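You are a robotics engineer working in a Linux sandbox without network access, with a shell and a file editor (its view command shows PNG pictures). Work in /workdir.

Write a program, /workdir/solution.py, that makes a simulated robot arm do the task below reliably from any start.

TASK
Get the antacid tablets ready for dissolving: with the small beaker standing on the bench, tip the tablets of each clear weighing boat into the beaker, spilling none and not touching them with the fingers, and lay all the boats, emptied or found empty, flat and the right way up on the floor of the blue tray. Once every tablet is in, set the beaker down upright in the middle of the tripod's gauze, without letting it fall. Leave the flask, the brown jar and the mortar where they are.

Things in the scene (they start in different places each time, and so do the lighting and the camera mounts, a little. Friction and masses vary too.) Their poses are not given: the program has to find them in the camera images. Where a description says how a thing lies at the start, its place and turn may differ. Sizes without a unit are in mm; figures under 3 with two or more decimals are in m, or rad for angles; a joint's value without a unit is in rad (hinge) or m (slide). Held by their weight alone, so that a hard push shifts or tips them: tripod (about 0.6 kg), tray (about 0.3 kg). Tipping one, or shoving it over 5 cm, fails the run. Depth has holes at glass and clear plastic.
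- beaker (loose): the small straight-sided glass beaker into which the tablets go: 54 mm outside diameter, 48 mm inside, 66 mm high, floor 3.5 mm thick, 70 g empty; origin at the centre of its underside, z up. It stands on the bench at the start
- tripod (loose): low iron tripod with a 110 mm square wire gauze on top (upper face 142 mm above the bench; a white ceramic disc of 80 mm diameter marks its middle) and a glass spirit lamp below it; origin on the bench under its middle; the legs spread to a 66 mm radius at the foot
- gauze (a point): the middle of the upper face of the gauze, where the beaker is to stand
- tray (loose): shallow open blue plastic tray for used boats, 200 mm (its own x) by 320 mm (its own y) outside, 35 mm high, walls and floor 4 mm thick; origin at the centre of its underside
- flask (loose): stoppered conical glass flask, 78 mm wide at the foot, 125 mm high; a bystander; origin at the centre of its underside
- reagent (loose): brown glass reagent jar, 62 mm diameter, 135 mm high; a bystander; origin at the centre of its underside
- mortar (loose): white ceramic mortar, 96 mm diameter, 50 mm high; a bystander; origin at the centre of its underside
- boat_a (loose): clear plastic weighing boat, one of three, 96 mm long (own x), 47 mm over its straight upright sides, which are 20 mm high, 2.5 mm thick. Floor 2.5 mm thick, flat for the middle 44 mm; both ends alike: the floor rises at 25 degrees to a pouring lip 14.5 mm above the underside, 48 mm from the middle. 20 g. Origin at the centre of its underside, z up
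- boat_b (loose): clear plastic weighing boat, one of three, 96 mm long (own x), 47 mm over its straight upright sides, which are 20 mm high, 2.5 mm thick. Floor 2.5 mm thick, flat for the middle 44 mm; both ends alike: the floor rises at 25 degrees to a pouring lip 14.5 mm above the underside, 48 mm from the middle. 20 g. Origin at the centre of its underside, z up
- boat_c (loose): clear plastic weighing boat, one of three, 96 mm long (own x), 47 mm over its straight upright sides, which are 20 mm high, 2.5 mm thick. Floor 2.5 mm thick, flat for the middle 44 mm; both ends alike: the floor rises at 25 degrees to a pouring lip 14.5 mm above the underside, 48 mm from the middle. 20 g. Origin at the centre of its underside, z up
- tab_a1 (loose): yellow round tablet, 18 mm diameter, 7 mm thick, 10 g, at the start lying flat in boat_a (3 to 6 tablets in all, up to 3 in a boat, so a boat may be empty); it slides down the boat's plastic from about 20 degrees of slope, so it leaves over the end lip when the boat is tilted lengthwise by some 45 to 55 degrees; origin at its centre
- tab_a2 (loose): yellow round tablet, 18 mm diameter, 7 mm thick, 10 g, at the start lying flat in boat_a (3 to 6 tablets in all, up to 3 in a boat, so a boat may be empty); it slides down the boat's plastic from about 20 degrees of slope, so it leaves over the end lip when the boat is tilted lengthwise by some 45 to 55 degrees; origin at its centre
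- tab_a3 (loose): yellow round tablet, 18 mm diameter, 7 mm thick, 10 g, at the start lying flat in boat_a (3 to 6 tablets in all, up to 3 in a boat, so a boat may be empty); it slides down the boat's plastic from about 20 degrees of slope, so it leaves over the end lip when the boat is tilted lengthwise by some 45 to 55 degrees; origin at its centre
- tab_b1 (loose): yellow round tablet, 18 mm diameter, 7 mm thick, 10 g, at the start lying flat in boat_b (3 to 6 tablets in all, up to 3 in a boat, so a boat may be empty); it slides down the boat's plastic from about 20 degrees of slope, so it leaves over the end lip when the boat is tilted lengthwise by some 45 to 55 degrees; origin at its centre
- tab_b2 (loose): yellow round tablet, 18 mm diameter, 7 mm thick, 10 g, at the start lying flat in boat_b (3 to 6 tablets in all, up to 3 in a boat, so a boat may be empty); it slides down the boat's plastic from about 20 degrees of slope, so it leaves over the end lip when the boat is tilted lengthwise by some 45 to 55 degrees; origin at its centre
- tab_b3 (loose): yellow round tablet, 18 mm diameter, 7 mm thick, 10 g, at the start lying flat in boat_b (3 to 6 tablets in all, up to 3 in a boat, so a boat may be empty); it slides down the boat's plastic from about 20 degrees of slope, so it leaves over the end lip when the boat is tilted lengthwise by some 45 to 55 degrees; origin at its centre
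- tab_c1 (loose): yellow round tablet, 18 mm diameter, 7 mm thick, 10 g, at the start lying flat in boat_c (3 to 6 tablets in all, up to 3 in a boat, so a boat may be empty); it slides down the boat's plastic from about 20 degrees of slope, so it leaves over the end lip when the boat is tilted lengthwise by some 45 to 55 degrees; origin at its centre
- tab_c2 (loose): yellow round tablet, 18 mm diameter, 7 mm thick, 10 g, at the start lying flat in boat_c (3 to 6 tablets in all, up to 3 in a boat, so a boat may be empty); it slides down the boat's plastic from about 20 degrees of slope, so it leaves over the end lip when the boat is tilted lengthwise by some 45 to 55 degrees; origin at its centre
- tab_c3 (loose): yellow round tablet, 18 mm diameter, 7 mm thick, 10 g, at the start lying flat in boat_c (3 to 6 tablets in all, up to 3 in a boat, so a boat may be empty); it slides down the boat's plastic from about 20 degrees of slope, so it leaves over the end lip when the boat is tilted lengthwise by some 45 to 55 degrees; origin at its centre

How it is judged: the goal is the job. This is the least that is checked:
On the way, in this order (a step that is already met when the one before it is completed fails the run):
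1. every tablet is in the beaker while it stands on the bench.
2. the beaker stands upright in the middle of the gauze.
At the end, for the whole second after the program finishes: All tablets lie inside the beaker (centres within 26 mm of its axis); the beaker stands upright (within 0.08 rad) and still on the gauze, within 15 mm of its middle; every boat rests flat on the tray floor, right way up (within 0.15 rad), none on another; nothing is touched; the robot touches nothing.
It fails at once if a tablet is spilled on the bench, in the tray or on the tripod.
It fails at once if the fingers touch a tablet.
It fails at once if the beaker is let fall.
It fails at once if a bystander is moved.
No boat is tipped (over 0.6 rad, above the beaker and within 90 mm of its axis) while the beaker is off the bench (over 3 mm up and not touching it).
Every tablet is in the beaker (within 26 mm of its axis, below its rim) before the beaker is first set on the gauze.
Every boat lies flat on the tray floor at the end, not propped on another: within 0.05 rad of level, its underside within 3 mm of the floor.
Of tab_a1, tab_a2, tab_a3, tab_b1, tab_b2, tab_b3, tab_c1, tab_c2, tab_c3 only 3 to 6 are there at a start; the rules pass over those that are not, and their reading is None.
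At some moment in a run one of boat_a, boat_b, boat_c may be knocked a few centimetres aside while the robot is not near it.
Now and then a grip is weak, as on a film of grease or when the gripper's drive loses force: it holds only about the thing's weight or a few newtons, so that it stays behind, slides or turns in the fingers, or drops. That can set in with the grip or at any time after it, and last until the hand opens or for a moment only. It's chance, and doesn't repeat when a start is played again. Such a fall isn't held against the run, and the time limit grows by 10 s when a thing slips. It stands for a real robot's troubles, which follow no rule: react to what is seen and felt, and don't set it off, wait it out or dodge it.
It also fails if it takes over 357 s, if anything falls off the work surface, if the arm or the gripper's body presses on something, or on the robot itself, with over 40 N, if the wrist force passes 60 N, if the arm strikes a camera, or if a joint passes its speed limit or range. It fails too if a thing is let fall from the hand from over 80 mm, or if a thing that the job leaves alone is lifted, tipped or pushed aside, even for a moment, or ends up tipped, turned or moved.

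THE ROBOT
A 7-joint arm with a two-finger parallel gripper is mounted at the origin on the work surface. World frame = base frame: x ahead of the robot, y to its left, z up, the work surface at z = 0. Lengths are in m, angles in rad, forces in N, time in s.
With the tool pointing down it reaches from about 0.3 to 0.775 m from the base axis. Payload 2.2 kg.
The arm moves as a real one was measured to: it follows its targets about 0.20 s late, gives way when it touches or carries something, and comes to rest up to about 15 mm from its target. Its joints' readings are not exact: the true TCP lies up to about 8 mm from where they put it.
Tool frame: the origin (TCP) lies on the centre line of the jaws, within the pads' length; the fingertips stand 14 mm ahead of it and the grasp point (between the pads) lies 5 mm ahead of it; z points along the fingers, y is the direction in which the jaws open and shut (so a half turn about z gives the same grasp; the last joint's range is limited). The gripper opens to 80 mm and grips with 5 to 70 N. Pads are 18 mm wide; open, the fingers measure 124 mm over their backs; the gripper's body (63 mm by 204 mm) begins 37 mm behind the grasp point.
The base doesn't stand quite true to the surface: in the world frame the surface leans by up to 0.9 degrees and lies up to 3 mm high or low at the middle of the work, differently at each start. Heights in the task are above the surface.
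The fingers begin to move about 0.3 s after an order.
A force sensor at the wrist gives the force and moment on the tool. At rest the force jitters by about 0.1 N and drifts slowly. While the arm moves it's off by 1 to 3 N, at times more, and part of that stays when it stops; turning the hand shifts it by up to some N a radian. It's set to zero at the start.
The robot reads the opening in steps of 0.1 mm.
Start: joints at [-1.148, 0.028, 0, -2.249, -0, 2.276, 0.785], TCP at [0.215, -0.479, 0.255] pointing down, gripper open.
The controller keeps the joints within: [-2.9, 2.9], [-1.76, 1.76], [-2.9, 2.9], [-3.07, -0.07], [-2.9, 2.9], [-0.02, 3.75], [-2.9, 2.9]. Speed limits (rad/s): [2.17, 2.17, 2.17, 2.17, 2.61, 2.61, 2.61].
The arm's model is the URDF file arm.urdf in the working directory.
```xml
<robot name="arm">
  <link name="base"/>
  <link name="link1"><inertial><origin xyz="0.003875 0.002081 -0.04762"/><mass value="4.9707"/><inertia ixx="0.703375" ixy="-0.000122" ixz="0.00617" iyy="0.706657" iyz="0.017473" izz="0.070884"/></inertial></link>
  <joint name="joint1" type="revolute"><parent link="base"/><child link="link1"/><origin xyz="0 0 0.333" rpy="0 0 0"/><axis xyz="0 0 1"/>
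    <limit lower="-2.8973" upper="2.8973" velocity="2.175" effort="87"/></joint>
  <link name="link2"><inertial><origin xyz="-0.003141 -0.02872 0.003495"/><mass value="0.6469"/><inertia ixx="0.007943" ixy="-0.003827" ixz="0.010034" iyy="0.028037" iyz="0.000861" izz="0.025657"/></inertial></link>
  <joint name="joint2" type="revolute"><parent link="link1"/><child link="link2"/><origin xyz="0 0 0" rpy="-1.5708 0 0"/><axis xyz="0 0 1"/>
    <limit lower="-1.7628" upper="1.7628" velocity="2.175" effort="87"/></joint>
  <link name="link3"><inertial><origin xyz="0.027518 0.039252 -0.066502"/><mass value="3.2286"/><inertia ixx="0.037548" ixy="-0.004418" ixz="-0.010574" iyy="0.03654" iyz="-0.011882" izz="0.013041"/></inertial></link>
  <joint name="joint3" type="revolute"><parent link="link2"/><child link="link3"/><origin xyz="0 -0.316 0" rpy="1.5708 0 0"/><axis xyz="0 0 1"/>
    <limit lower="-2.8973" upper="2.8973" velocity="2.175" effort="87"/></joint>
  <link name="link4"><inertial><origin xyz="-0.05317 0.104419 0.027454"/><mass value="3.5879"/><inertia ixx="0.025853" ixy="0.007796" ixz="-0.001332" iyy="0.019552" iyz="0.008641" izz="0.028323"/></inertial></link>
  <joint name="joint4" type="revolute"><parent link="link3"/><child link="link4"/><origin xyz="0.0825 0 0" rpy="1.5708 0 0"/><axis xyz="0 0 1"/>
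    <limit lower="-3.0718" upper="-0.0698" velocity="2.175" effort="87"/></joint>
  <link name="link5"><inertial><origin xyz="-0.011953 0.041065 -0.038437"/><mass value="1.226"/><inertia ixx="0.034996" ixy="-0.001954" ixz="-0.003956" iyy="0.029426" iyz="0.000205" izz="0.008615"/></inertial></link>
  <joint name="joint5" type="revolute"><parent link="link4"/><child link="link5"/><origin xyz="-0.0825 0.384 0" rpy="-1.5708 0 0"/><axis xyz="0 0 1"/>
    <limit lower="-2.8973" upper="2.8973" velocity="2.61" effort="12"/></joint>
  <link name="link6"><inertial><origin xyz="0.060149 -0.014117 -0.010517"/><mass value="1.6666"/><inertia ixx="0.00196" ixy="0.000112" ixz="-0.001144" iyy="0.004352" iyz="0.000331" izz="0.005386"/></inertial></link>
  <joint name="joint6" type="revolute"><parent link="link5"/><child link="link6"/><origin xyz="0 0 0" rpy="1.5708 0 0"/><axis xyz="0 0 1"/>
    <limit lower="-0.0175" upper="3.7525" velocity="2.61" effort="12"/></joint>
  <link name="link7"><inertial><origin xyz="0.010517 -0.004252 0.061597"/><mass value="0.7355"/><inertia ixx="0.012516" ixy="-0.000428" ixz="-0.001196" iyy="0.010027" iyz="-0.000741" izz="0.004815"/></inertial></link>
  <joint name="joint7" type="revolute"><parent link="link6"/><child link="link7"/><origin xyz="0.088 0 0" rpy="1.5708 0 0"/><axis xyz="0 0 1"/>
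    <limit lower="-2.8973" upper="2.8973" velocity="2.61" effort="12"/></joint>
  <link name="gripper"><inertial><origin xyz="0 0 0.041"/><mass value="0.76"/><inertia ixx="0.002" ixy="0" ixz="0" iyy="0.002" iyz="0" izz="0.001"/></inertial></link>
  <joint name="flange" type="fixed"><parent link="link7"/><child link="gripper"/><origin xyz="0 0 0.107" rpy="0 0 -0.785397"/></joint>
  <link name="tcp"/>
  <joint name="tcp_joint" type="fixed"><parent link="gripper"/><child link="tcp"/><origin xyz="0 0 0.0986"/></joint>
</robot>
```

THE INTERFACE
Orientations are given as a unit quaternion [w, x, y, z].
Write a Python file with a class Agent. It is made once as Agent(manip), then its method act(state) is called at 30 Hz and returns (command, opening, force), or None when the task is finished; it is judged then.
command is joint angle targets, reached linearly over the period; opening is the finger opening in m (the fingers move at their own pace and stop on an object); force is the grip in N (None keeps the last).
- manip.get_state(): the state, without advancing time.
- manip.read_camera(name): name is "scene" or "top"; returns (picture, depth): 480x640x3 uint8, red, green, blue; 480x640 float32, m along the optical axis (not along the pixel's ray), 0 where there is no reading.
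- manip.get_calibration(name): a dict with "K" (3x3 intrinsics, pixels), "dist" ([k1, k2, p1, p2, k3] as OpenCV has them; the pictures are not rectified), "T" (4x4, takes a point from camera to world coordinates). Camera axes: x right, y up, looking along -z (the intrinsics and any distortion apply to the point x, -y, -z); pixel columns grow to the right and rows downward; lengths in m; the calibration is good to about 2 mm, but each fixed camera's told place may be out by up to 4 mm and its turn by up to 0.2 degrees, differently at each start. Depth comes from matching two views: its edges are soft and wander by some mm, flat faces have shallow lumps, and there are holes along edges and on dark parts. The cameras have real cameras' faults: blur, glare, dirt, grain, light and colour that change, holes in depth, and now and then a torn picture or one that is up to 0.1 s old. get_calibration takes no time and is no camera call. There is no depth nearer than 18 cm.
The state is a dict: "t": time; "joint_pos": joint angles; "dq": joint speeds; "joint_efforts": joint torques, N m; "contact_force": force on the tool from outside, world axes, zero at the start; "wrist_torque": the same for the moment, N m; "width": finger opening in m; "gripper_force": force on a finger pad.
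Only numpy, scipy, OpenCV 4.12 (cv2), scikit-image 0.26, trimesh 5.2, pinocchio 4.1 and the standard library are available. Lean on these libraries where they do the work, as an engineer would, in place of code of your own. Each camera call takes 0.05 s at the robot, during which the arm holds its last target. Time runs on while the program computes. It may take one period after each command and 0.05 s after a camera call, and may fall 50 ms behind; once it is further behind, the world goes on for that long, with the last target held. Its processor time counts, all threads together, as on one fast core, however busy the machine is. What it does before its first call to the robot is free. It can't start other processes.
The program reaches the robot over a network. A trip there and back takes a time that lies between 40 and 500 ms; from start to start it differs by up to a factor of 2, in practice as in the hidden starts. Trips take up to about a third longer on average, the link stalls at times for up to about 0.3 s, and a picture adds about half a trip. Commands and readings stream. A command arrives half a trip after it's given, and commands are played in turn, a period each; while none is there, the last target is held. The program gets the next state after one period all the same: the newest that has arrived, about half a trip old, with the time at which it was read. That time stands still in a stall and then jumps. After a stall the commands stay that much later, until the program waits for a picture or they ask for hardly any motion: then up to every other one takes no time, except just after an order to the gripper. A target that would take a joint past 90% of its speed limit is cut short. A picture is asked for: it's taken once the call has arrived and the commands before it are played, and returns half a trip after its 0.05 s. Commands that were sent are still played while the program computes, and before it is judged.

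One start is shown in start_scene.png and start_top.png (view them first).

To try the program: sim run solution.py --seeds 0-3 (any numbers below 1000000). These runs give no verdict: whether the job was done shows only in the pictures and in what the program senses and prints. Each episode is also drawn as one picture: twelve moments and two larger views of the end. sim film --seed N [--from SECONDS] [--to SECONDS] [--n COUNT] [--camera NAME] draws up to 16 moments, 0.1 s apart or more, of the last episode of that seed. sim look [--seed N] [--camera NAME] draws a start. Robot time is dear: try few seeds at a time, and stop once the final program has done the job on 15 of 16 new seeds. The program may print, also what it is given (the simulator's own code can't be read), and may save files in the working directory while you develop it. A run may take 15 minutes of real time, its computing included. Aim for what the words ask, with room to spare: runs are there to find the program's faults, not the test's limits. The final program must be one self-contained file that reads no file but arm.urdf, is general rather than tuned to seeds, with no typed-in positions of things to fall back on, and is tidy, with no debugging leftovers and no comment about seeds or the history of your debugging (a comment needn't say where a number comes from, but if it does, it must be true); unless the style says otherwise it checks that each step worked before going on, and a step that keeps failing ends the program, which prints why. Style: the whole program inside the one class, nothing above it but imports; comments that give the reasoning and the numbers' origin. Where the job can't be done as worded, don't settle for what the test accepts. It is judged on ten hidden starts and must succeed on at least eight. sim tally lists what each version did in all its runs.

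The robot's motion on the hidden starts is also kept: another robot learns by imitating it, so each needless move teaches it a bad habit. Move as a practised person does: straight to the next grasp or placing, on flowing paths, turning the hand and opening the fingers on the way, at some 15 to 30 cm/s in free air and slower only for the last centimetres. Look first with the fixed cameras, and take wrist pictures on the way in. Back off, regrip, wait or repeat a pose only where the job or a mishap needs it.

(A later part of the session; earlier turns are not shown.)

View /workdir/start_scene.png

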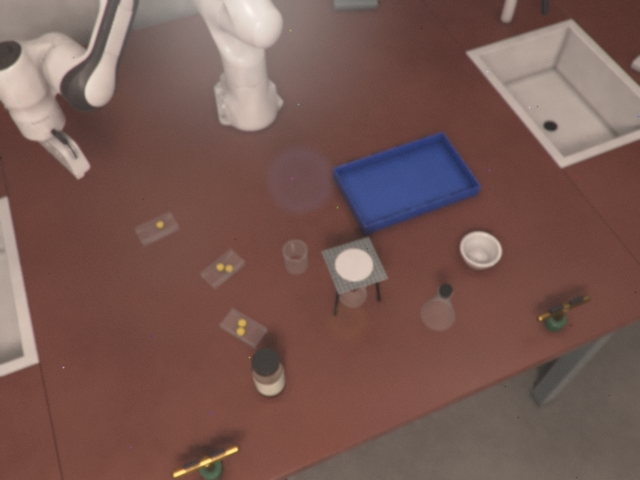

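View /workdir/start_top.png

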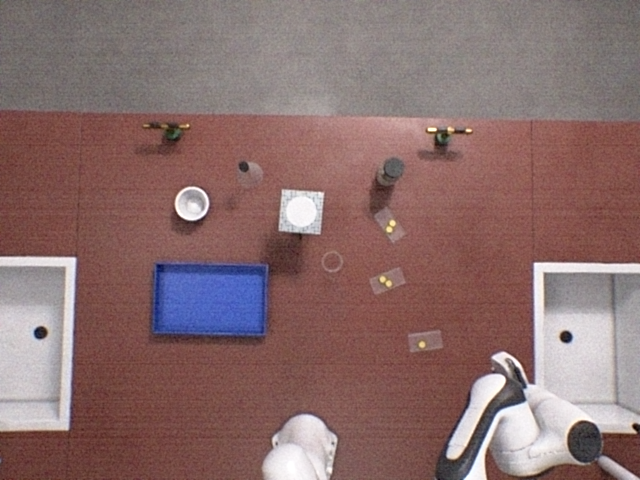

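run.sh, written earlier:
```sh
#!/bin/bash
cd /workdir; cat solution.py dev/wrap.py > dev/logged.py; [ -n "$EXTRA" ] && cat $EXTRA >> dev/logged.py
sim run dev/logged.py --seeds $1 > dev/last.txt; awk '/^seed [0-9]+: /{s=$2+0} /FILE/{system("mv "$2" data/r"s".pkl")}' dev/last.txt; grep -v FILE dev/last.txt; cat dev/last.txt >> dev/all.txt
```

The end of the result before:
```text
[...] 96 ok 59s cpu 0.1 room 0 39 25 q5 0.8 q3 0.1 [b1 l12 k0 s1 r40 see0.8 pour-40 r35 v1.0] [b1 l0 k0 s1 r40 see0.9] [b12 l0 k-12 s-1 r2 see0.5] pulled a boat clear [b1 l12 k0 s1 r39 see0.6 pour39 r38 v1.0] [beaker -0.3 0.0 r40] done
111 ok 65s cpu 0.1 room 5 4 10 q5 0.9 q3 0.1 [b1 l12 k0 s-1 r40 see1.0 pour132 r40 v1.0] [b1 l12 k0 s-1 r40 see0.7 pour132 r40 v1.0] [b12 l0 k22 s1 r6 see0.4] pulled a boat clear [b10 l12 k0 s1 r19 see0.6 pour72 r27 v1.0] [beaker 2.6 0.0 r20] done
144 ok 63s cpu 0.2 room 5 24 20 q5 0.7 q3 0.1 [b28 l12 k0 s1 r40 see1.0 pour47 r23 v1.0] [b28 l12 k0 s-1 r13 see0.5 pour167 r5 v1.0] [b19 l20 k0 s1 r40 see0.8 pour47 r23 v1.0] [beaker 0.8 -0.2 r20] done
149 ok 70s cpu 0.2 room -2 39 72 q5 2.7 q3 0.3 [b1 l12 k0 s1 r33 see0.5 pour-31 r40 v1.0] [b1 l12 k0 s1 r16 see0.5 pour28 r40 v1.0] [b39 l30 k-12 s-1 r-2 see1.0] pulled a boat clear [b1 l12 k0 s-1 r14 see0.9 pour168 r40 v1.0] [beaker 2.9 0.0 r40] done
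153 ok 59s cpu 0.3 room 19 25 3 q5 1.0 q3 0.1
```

```bash
cd /workdir; python3 - <<'E'
import sys;sys.path.insert(0,'dev');from ed import *
edit("""                g.after = self.pose(slide) @ g.T
                if (any(p.room > self.ROOM + 0.005 and p.back < 0.02 for p in self.plain_grasps(boat, g.after))
                        and self.reach([g.x, g.end], qs[-1]) is not None):
                    return g""","""                g.after = self.pose(slide) @ g.T
                if any(p.room > self.ROOM + 0.005 and p.back < 0.02 for p in self.plain_grasps(boat, g.after)):
                    out = self.way_out(g.end, obstacles, self.OPEN)
                    if self.can_fly([g.hover.x, g.hover.entry, g.x, g.end, out]):
                        return g""")
E
OMP_NUM_THREADS=1 python3 dev/dbg.py 1 178 | cut -c1-300 | head -30; for s in 31 23 13; do dev/run.sh $s > dev/o$s.txt & done; wait; cat dev/o31.txt dev/o23.txt dev/o13.txt
```

```text
1 ok 64s cpu 0.3 room 26 12 46 q5 0.8 q3 0.1 [b1 l12 k0 s1 r40 see0.8 pour43 r40 v1.0] [b1 l0 k0 s1 r14 see0.7 pour23 r27 v1.0] [b39 l42 k-22 s-1 r9 see1.0] pulled a boat clear [b1 l12 k0 s1 r29 see0.5 pour-76 r40 v1.0] [beaker -0.3 0.0 r40] done
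178 ok 61s cpu 0.5 room 6 39 47 q5 0.9 q3 0.5 [b1 l12 k0 s1 r29 see0.9 pour-49 r40 v1.0] [b1 l12 k0 s1 r27 see0.6 pour-49 r40 v1.0] [b39 l15 k-22 s1 r9 see0.7] pulled a boat clear [b1 l12 k0 s1 r14 see0.7] [beaker -0.3 0.0 r40] done
seed 31: ran (77.89 s, 1.25 s of it while the program computed)
  peaks (forces smoothed over 0.04 s; joint_speed as a share of its limit): {'wrist_N': 12.42, 'joint_speed': 0.51}
  printed:
      0.0 s  3 of the 3 boats hold tablets
       plan b1 l12 k0 s1 [ 0.369 -0.415  0.015 -0.986 -0.209] r29 pour-81
       3.9 check 0.821 [-0.4 -0.5]
       5.4 touch -2.107
       10.8 hold 0.781 [-1.  -2.1  2.4 -1.8]
       10.8 offset [-1.8 -0.  -2.1]
       10.8 beaker 0.756 [-0.3 -0.2]
       17.5 set 1.0 [ 0.1 -0.7  0.5 -1.8  1.5]
     18.1 s  laid a boat in the tray
       plan b1 l12 k0 s1 [ 0.38  -0.292  0.015 -0.446 -0.209] r40 pour-81
       22.4 check 0.8 [ 0.2 -0.4]
       22.4 check 0.819 [1.2 1.8]
       27.9 hold 0.751 [-3.9  0.2  2.3 -3.4]
       27.9 offset [-1.7  1.8 -2.1]
       27.9 beaker 0.76 [-0.3 -0.6]
       34.5 set 1.0 [ 1.6  0.8  0.9 -1.2 -5.7]
     35.1 s  laid a boat in the tray
       plan b39 l50 k22 s1 [ 0.639 -0.258  0.015  1.456 -0.873] r-6 
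       42.1 check 0.756 [6.1 0.4]
       42.1 check 0.805 [ 2.6 -0.9]
     45.8 s  pulled a boat clear
       plan b19 l20 k0 s1 [ 0.532 -0.298  0.015  1.072 -0.349] r22 pour-61
       48.7 check 0.762 [5.9 0.2]
       56.9 hold 0.803 [-6.1 -0.4  0.2 -0.1]
       56.9 offset [-2.7  4.2 -2.1]
       56.9 beaker 0.75 [-0.4 -0.4]
       65.2 set 1.0 [ 0.5 -0.7 -1.3  0.7 -2.6]
     65.8 s  laid a boat in the tray
       plan beaker [ 0.591 -0.058  0.048  1.833  0.   ] r24 
       69.1 check 0.81 [ 2.  -1.4]
       69.1 beaker 0.817 [-0.3 -0.8]
       69.1 stray 14.892
       73.8 set 1.0 [ 0.3 -0.7  1.   2.   2.7]
       76.4 beaker 0.686 [ 3.3 -2. ]
     76.4 s  set the beaker on the gauze
     76.4 s  done
seed 31 drawn, picture: /workdir/pics/film_50_31.png
1 run
49_23.png
1 run
_51_13.png
1 run
seed 31: ran (77.89 s, 1.25 s of it while the program computed)
  peaks (forces smoothed over 0.04 s; joint_speed as a share of its limit): {'wrist_N': 12.42, 'joint_speed': 0.51}
  printed:
      0.0 s  3 of the 3 boats hold tablets
       plan b1 l12 k0 s1 [ 0.369 -0.415  0.015 -0.986 -0.209] r29 pour-81
       3.9 check 0.821 [-0.4 -0.5]
       5.4 touch -2.107
       10.8 hold 0.781 [-1.  -2.1  2.4 -1.8]
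       10.8 offset [-1.8 -0.  -2.1]
       10.8 beaker 0.756 [-0.3 -0.2]
       17.5 set 1.0 [ 0.1 -0.7  0.5 -1.8  1.5]
     18.1 s  laid a boat in the tray
       plan b1 l12 k0 s1 [ 0.38  -0.292  0.015 -0.446 -0.209] r40 pour-81
       22.4 check 0.8 [ 0.2 -0.4]
       22.4 check 0.819 [1.2 1.8]
       27.9 hold 0.751 [-3.9  0.2  2.3 -3.4]
       27.9 offset [-1.7  1.8 -2.1]
       27.9 beaker 0.76 [-0.3 -0.6]
       34.5 set 1.0 [ 1.6  0.8  0.9 -1.2 -5.7]
     35.1 s  laid a boat in the tray
       plan b39 l50 k22 s1 [ 0.639 -0.258  0.015  1.456 -0.873] r-6 
       42.1 check 0.756 [6.1 0.4]
       42.1 check 0.805 [ 2.6 -0.9]
     45.8 s  pulled a boat clear
       plan b19 l20 k0 s1 [ 0.532 -0.298  0.015  1.072 -0.349] r22 pour-61
       48.7 check 0.762 [5.9 0.2]
       56.9 hold 0.803 [-6.1 -0.4  0.2 -0.1]
       56.9 offset [-2.7  4.2 -2.1]
       56.9 beaker 0.75 [-0.4 -0.4]
       65.2 set 1.0 [ 0.5 -0.7 -1.3  0.7 -2.6]
     65.8 s  laid a boat in the tray
       plan beaker [ 0.591 -0.058  0.048  1.833  0.   ] r24 
       69.1 check 0.81 [ 2.  -1.4]
       69.1 beaker 0.817 [-0.3 -0.8]
       69.1 stray 14.892
       73.8 set 1.0 [ 0.3 -0.7  1.   2.   2.7]
       76.4 beaker 0.686 [ 3.3 -2. ]
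     76.4 s  set the beaker on the gauze
     76.4 s  done
99221813449.pkl
seed 23 drawn, picture: /workdir/pics/film_49_23.png
1 run
_51_13.png
1 run
seed 13: ran (63.12 s, 0.84 s of it while the program computed)
  peaks (forces smoothed over 0.04 s; joint_speed as a share of its limit): {'wrist_N': 13.95, 'joint_speed': 0.51}
  printed:
      0.0 s  3 of the 3 boats hold tablets
       plan b10 l12 k0 s1 [ 0.336 -0.396  0.015 -1.433 -0.209] r40 pour-50
       3.9 check 0.774 [-0.3 -0.5]
       5.6 touch -2.19
       11.1 hold 0.805 [ 0.7 -1.5  0.7 -0.6]
       11.1 offset [-0.8 -1.  -2.2]
       11.1 beaker 0.719 [0.1 0.1]
       17.2 set 1.0 [-0.4  0.9  0.5  0.3  3.1]
     17.8 s  laid a boat in the tray
       plan b10 l12 k0 s1 [ 0.468 -0.191  0.015  0.254 -0.209] r31 pour-30
       21.9 check 0.838 [ 0.3 -0. ]
       21.9 check 0.829 [-0.2  3. ]
     24.1 s  the grip is weak: taking hold again
       29.9 hold 0.783 [-3.5  1.5 -0.6 -3.6]
       29.9 offset [-1.7  1.1 -2.2]
       29.9 beaker 0.656 [ 1.2 -0.6]
       35.6 set 1.0 [-0.2  1.1 -0.3 -0.6  1.2]
     36.1 s  laid a boat in the tray
       plan b10 l12 k0 s1 [ 0.538 -0.302  0.015 -0.233 -0.209] r40 pour-30
       40.3 check 0.771 [0.1 0.3]
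       40.3 check 0.812 [-0.4  1.9]
       45.9 hold 0.768 [ 0.3 -0.6  0.8 -6.7]
       45.9 offset [-1.8  0.7 -2.2]
       45.9 beaker 0.71 [ 2.1 -0.8]
       51.3 set 1.0 [ 0.4  0.2  0.1 -1.   1. ]
     51.9 s  laid a boat in the tray
       plan beaker [ 0.527  0.115  0.048 -0.262  0.   ] r25 
       54.4 check 0.802 [-0.4  2.3]
       54.4 beaker 0.685 [ 3.9 -1.7]
       54.4 stray 11.682
       59.1 set 1.0 [ 0.1 -0.9  0.3  1.8 -3.2]
       61.6 beaker 0.741 [-0.   5.6]
       61.6 check 0.828 [ 8.9 48.1]
     61.6 s  a boat has been knocked aside
       61.6 check 0.806 [-0.4  7.5]
     61.6 s  set the beaker on the gauze
     61.6 s  done
seed 13 drawn, picture: /workdir/pics/film_51_13.png
1 run
mv: cannot stat 'data/run_1799221815549.pkl': No such file or directory
```

View /workdir/pics/film_50_31.png

View /workdir/pics/film_49_23.png

View /workdir/pics/film_51_13.png

```bash
cd /workdir; ls data/run_* data/r*.pkl; python3 dev/v.py 31 35 60; sim tally
```

View /workdir/pics/a.png

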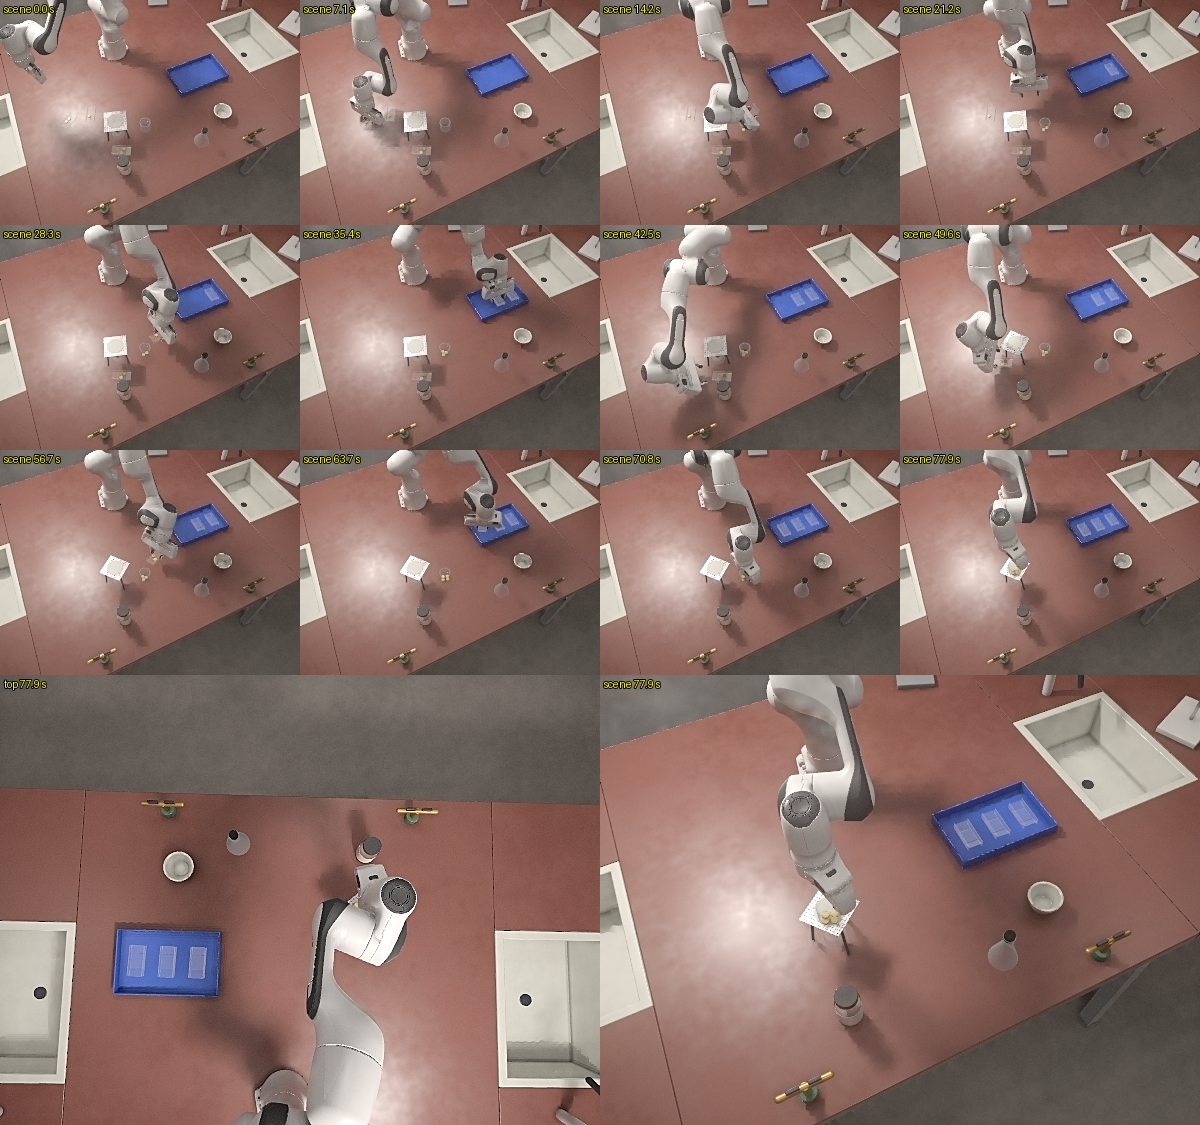

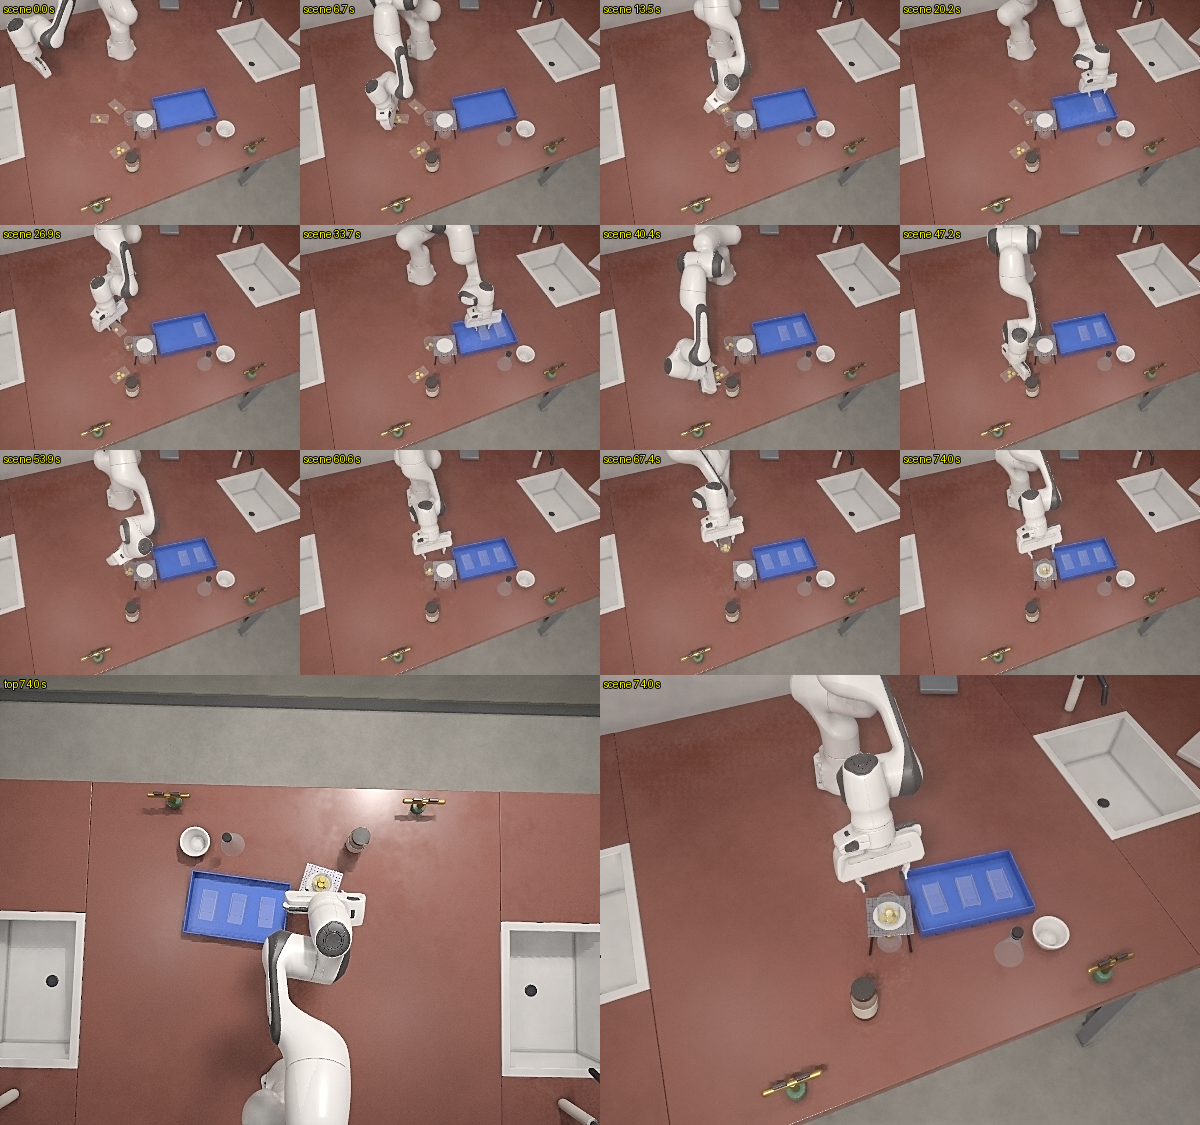

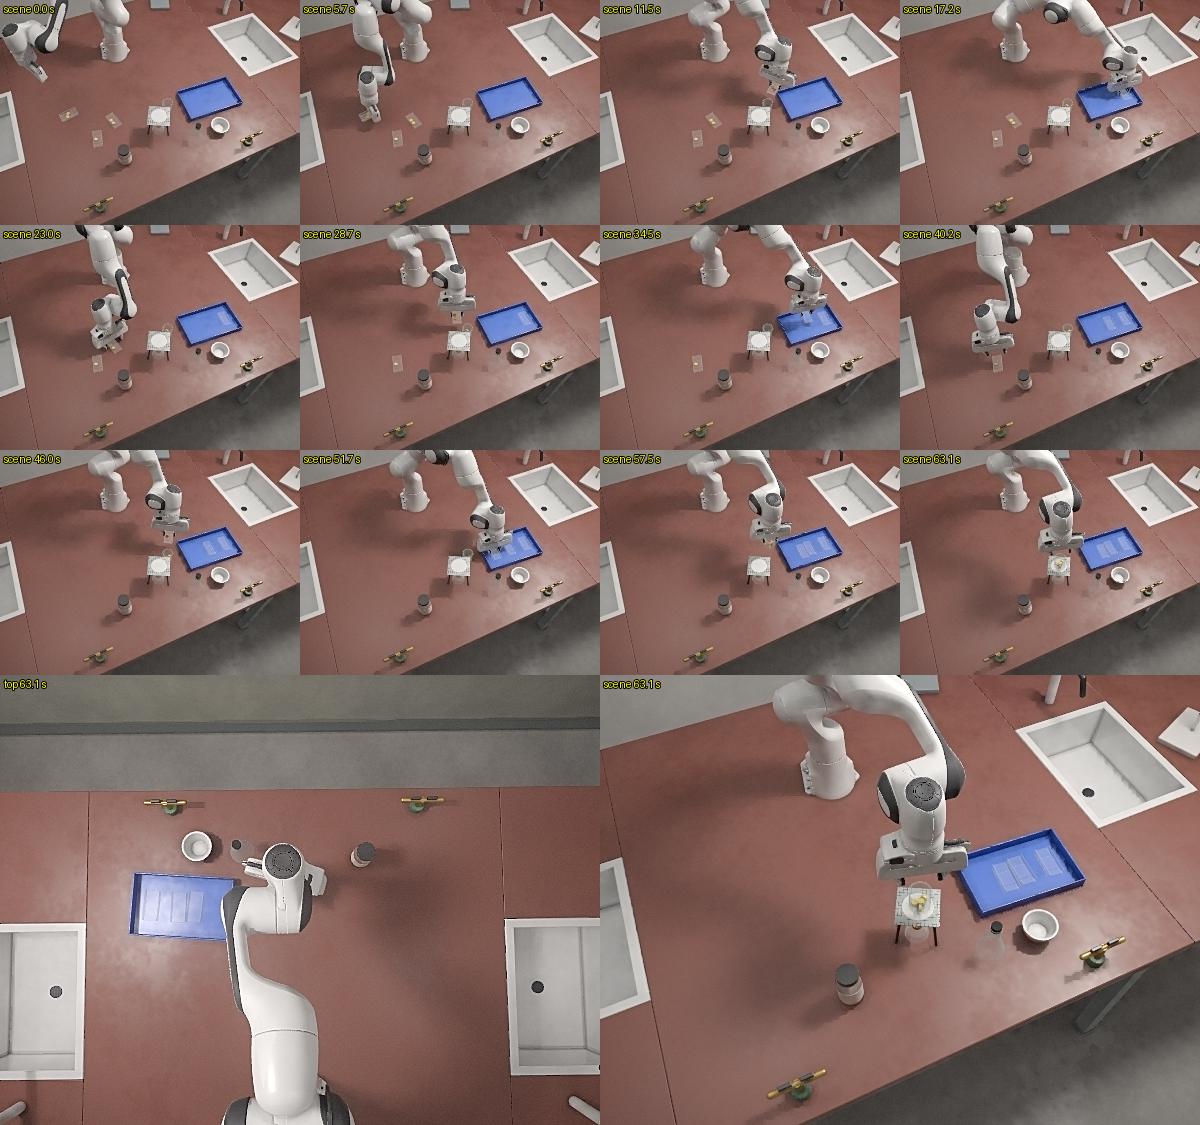

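```text
data/r0.pkl
data/r1.pkl
data/r13.pkl
data/r2.pkl
data/r3.pkl
data/r31.pkl
data/run_1799221813449.pkl
data/run_1799221813449.pkl
version 1, dev/cap.py: 2 runs, on seeds 0-1; peak wrist force 0 N, highest fall 0 mm, largest shift of a thing to be left alone 0 mm
version 2, dev/cap.py: 10 runs, on seeds 2-11; peak wrist force 0 N, highest fall 0 mm, largest shift of a thing to be left alone 0 mm
version 3, dev/cap.py: 30 runs, on seeds 12-41; peak wrist force 0 N, highest fall 0 mm, largest shift of a thing to be left alone 0 mm
version 4, dev/dyn.py: 2 runs, on seeds 3-4; peak wrist force 13 N, highest fall 0 mm, largest shift of a thing to be left alone 0 mm
version 5, dev/logged.py: 1 runs, on seeds 3; peak wrist force 6 N, highest fall 49 mm, largest shift of a thing to be left alone 0 mm
version 6, dev/logged.py: 3 runs, on seeds 0-2; peak wrist force 13 N, highest fall 59 mm, largest shift of a thing to be left alone 0 mm
version 7, dev/logged.py: 3 runs, on seeds 13,23,31; peak wrist force 14 N, highest fall 56 mm, largest shift of a thing to be left alone 0 mm
The program as it stands hasn't run.
```

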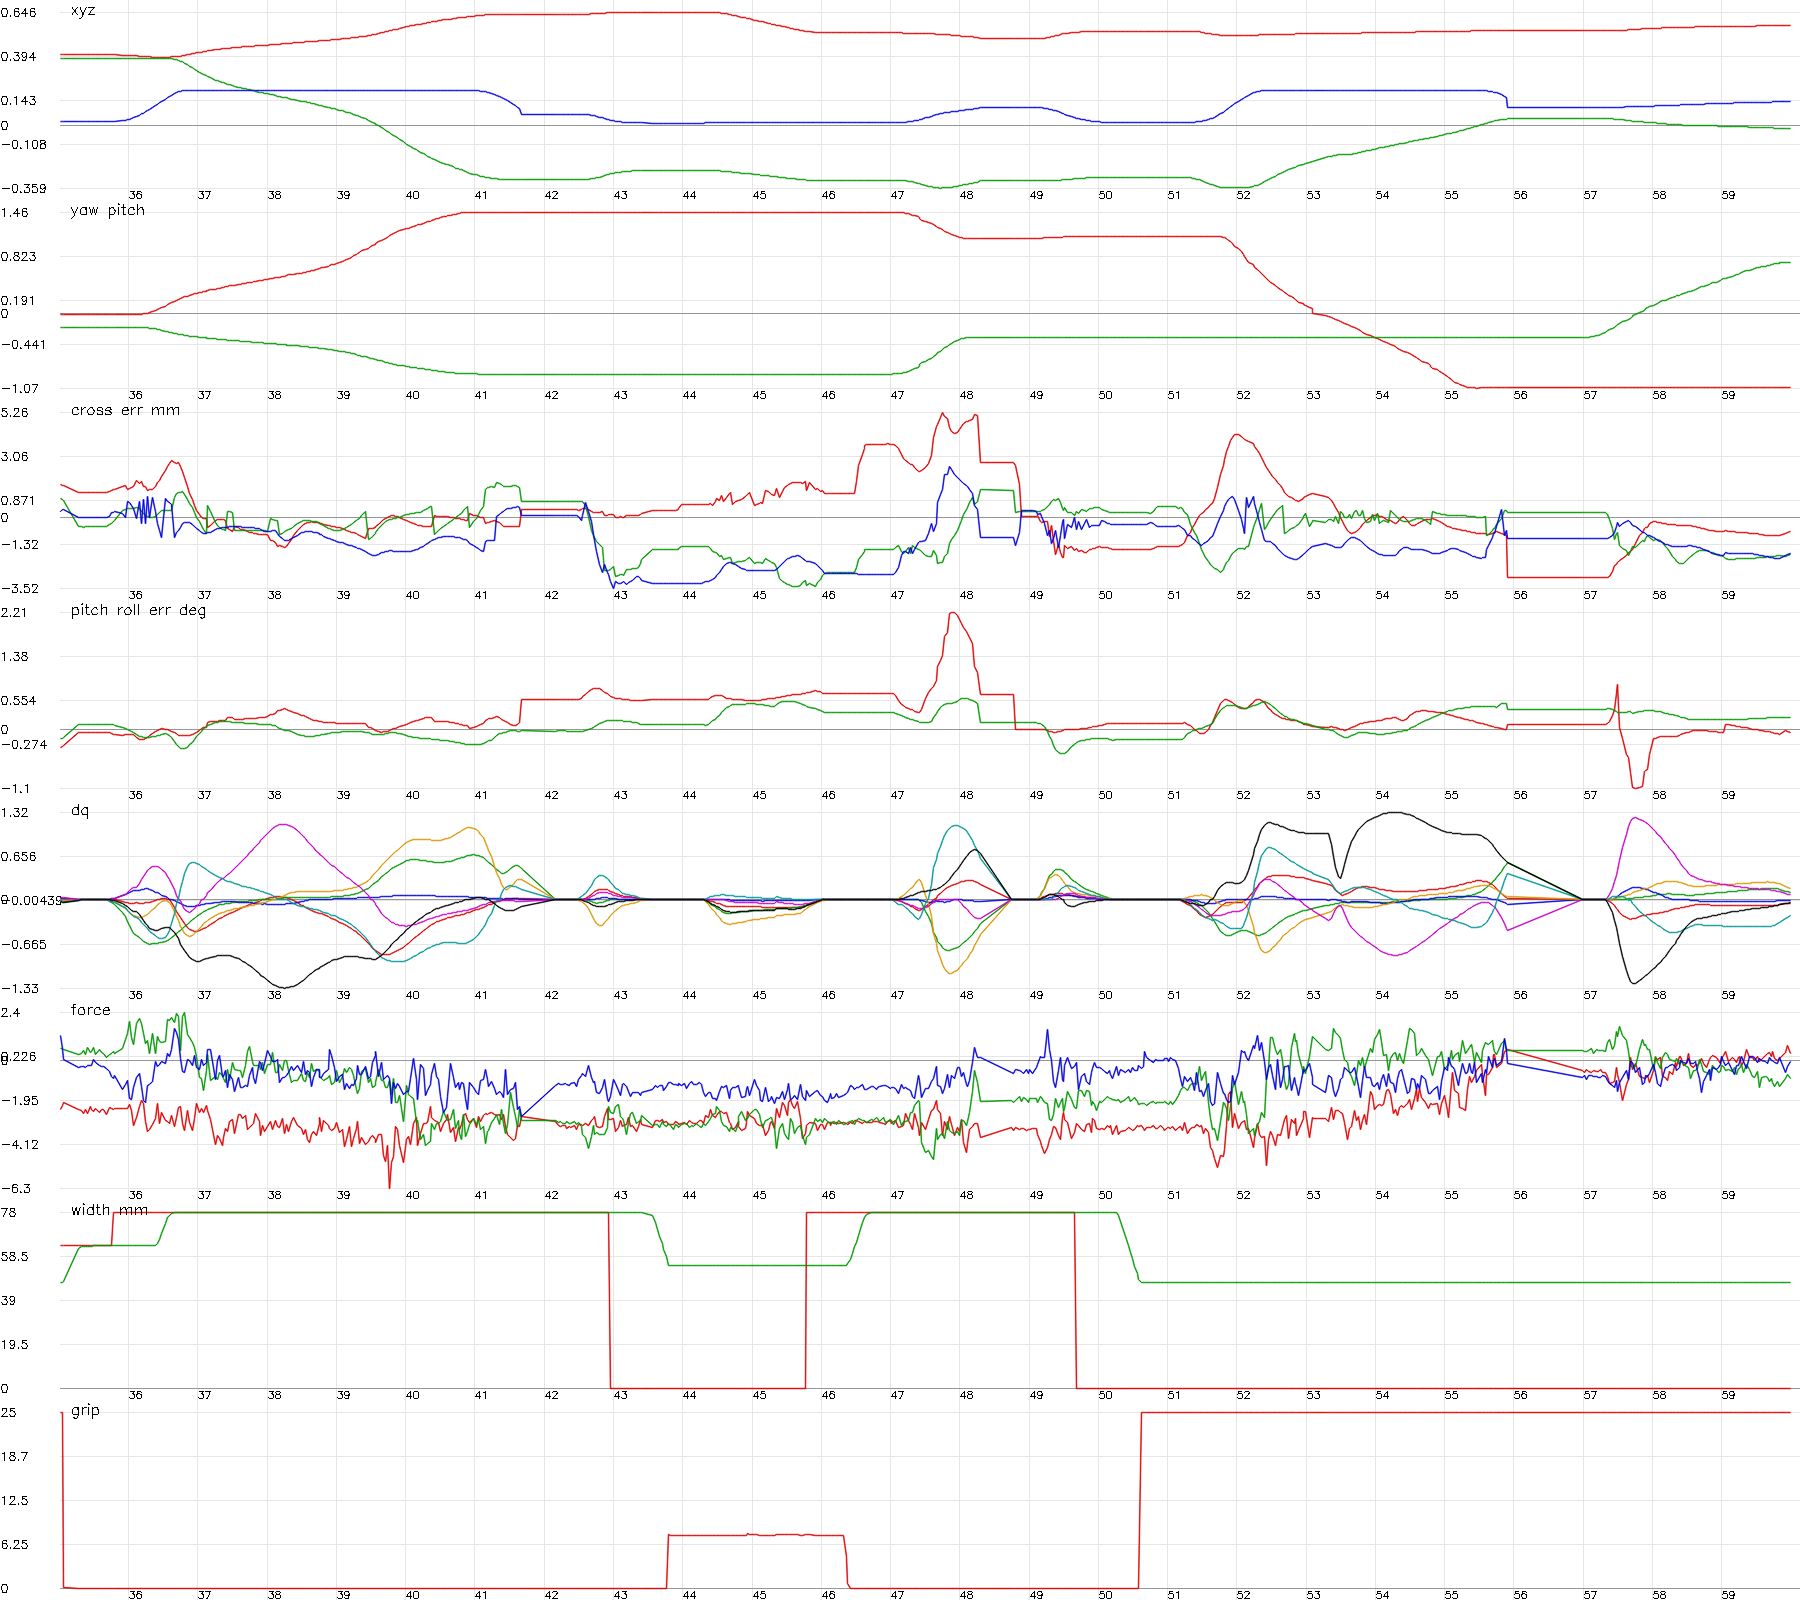

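```bash
cd /workdir; mv data/run_*.pkl data/r23.pkl; cat > dev/bk.py <<'E'
import sys,pickle,numpy as np,cv2
sys.path.insert(0,'.');from solution import Agent
from types import SimpleNamespace as NS
rows=[]
for s in sys.argv[1:]:
    r=pickle.load(open(f'data/r{s}.pkl','rb'));L=r['log']
    a=Agent(NS(get_calibration=lambda n:r['cal'][n]));a.setup_cameras()
    for n,(T,g) in r['cams'].items(): a.cams[n].T=T;a.cams[n].depth_gain=g
    bs=[l for l in L if l['held'] is not None and l['width']>.052];P=(bs[0]['at']@bs[0]['held'])[:3,3]*[1,1,0]
    for cam in('top','scene'):
        row=[]
        for n,i,rgb,d in r['shots']:
            if n!=cam: continue
            v=a.view(n,rgb.astype(np.float32),d.astype(np.float32));c=a.evidence(v,a.beaker_parts,a.flat(P))
            if a.shown([c],a.beaker_parts,a.flat(P))<.4: continue
            T,q=a.fit_standing([v],a.beaker_parts,a.flat(P),turns=False);print(s,cam,i//30,((T[:2,3]-P[:2])*1e3).round(1),round(q,2))
            b=c.box;im=rgb[b[1]:b[3],b[0]:b[2],::-1];row.append(np.vstack([cv2.resize(im,(190,190),interpolation=cv2.INTER_CUBIC),cv2.resize((np.dstack([c.weight*.4,a.outline(c.cam,a.beaker_parts,a.flat(P),b),c.seen])*255).astype(np.uint8),(190,190),interpolation=0)]))
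        row=(row+[np.zeros((380,190,3),np.uint8)]*10)[:10];rows.append(np.hstack(row))
cv2.imwrite('pics/a.png',np.vstack(rows))
E
python3 dev/bk.py 13 1; sim film --seed 31 --from 42 --to 48 --n 12 --camera top
```

View /workdir/pics/a.png

```text
13 top 0 [-3.3  4. ] 0.65
13 top 0 [-3.7  3.8] 0.63
13 top 7 [-3.4  4. ] 0.66
13 top 24 [-1.4  2.9] 0.63
13 top 39 [-1.2  3. ] 0.66
13 scene 0 [-3.7  2.6] 0.72
13 scene 0 [-3.7  2.7] 0.72
13 scene 1 [-3.7  3.1] 0.7
13 scene 7 [-3.1  2.4] 0.75
13 scene 17 [-2.4  2.5] 0.65
13 scene 24 [-3.3  2.5] 0.67
13 scene 34 [-1.4  1.9] 0.71
13 scene 39 [-0.9  1.7] 0.71
13 scene 47 [-0.6  1.8] 0.71
13 scene 53 [-37.4 -16.4] 0.41
1 top 0 [ 1.5 -0. ] 0.72
1 top 0 [ 1.6 -0.3] 0.67
1 top 7 [ 1.6 -0.1] 0.69
1 top 22 [2.  0.7] 0.66
1 top 34 [3.1 1.4] 0.63
1 top 39 [3.1 1.6] 0.67
1 top 39 [2.8 1.4] 0.69
1 top 40 [3.1 1.3] 0.7
1 top 43 [2.2 1.1] 0.65
1 top 61 [-4.9 -1.7] 0.0
1 scene 0 [1.1 0.5] 0.81
1 scene 0 [1.1 0.5] 0.8
1 scene 2 [1.  0.4] 0.8
1 scene 7 [1.1 0.6] 0.8
1 scene 18 [1.4 2.1] 0.8
1 scene 22 [1.2 2. ] 0.81
1 scene 39 [2.  2.3] 0.76
1 scene 39 [2.  2.2] 0.77
1 scene 43 [2.2 2.2] 0.77
1 scene 55 [2.9 2.2] 0.8
1 scene 61 [0.8 0.5] 0.0
picture: /workdir/pics/part_1_31.png
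```

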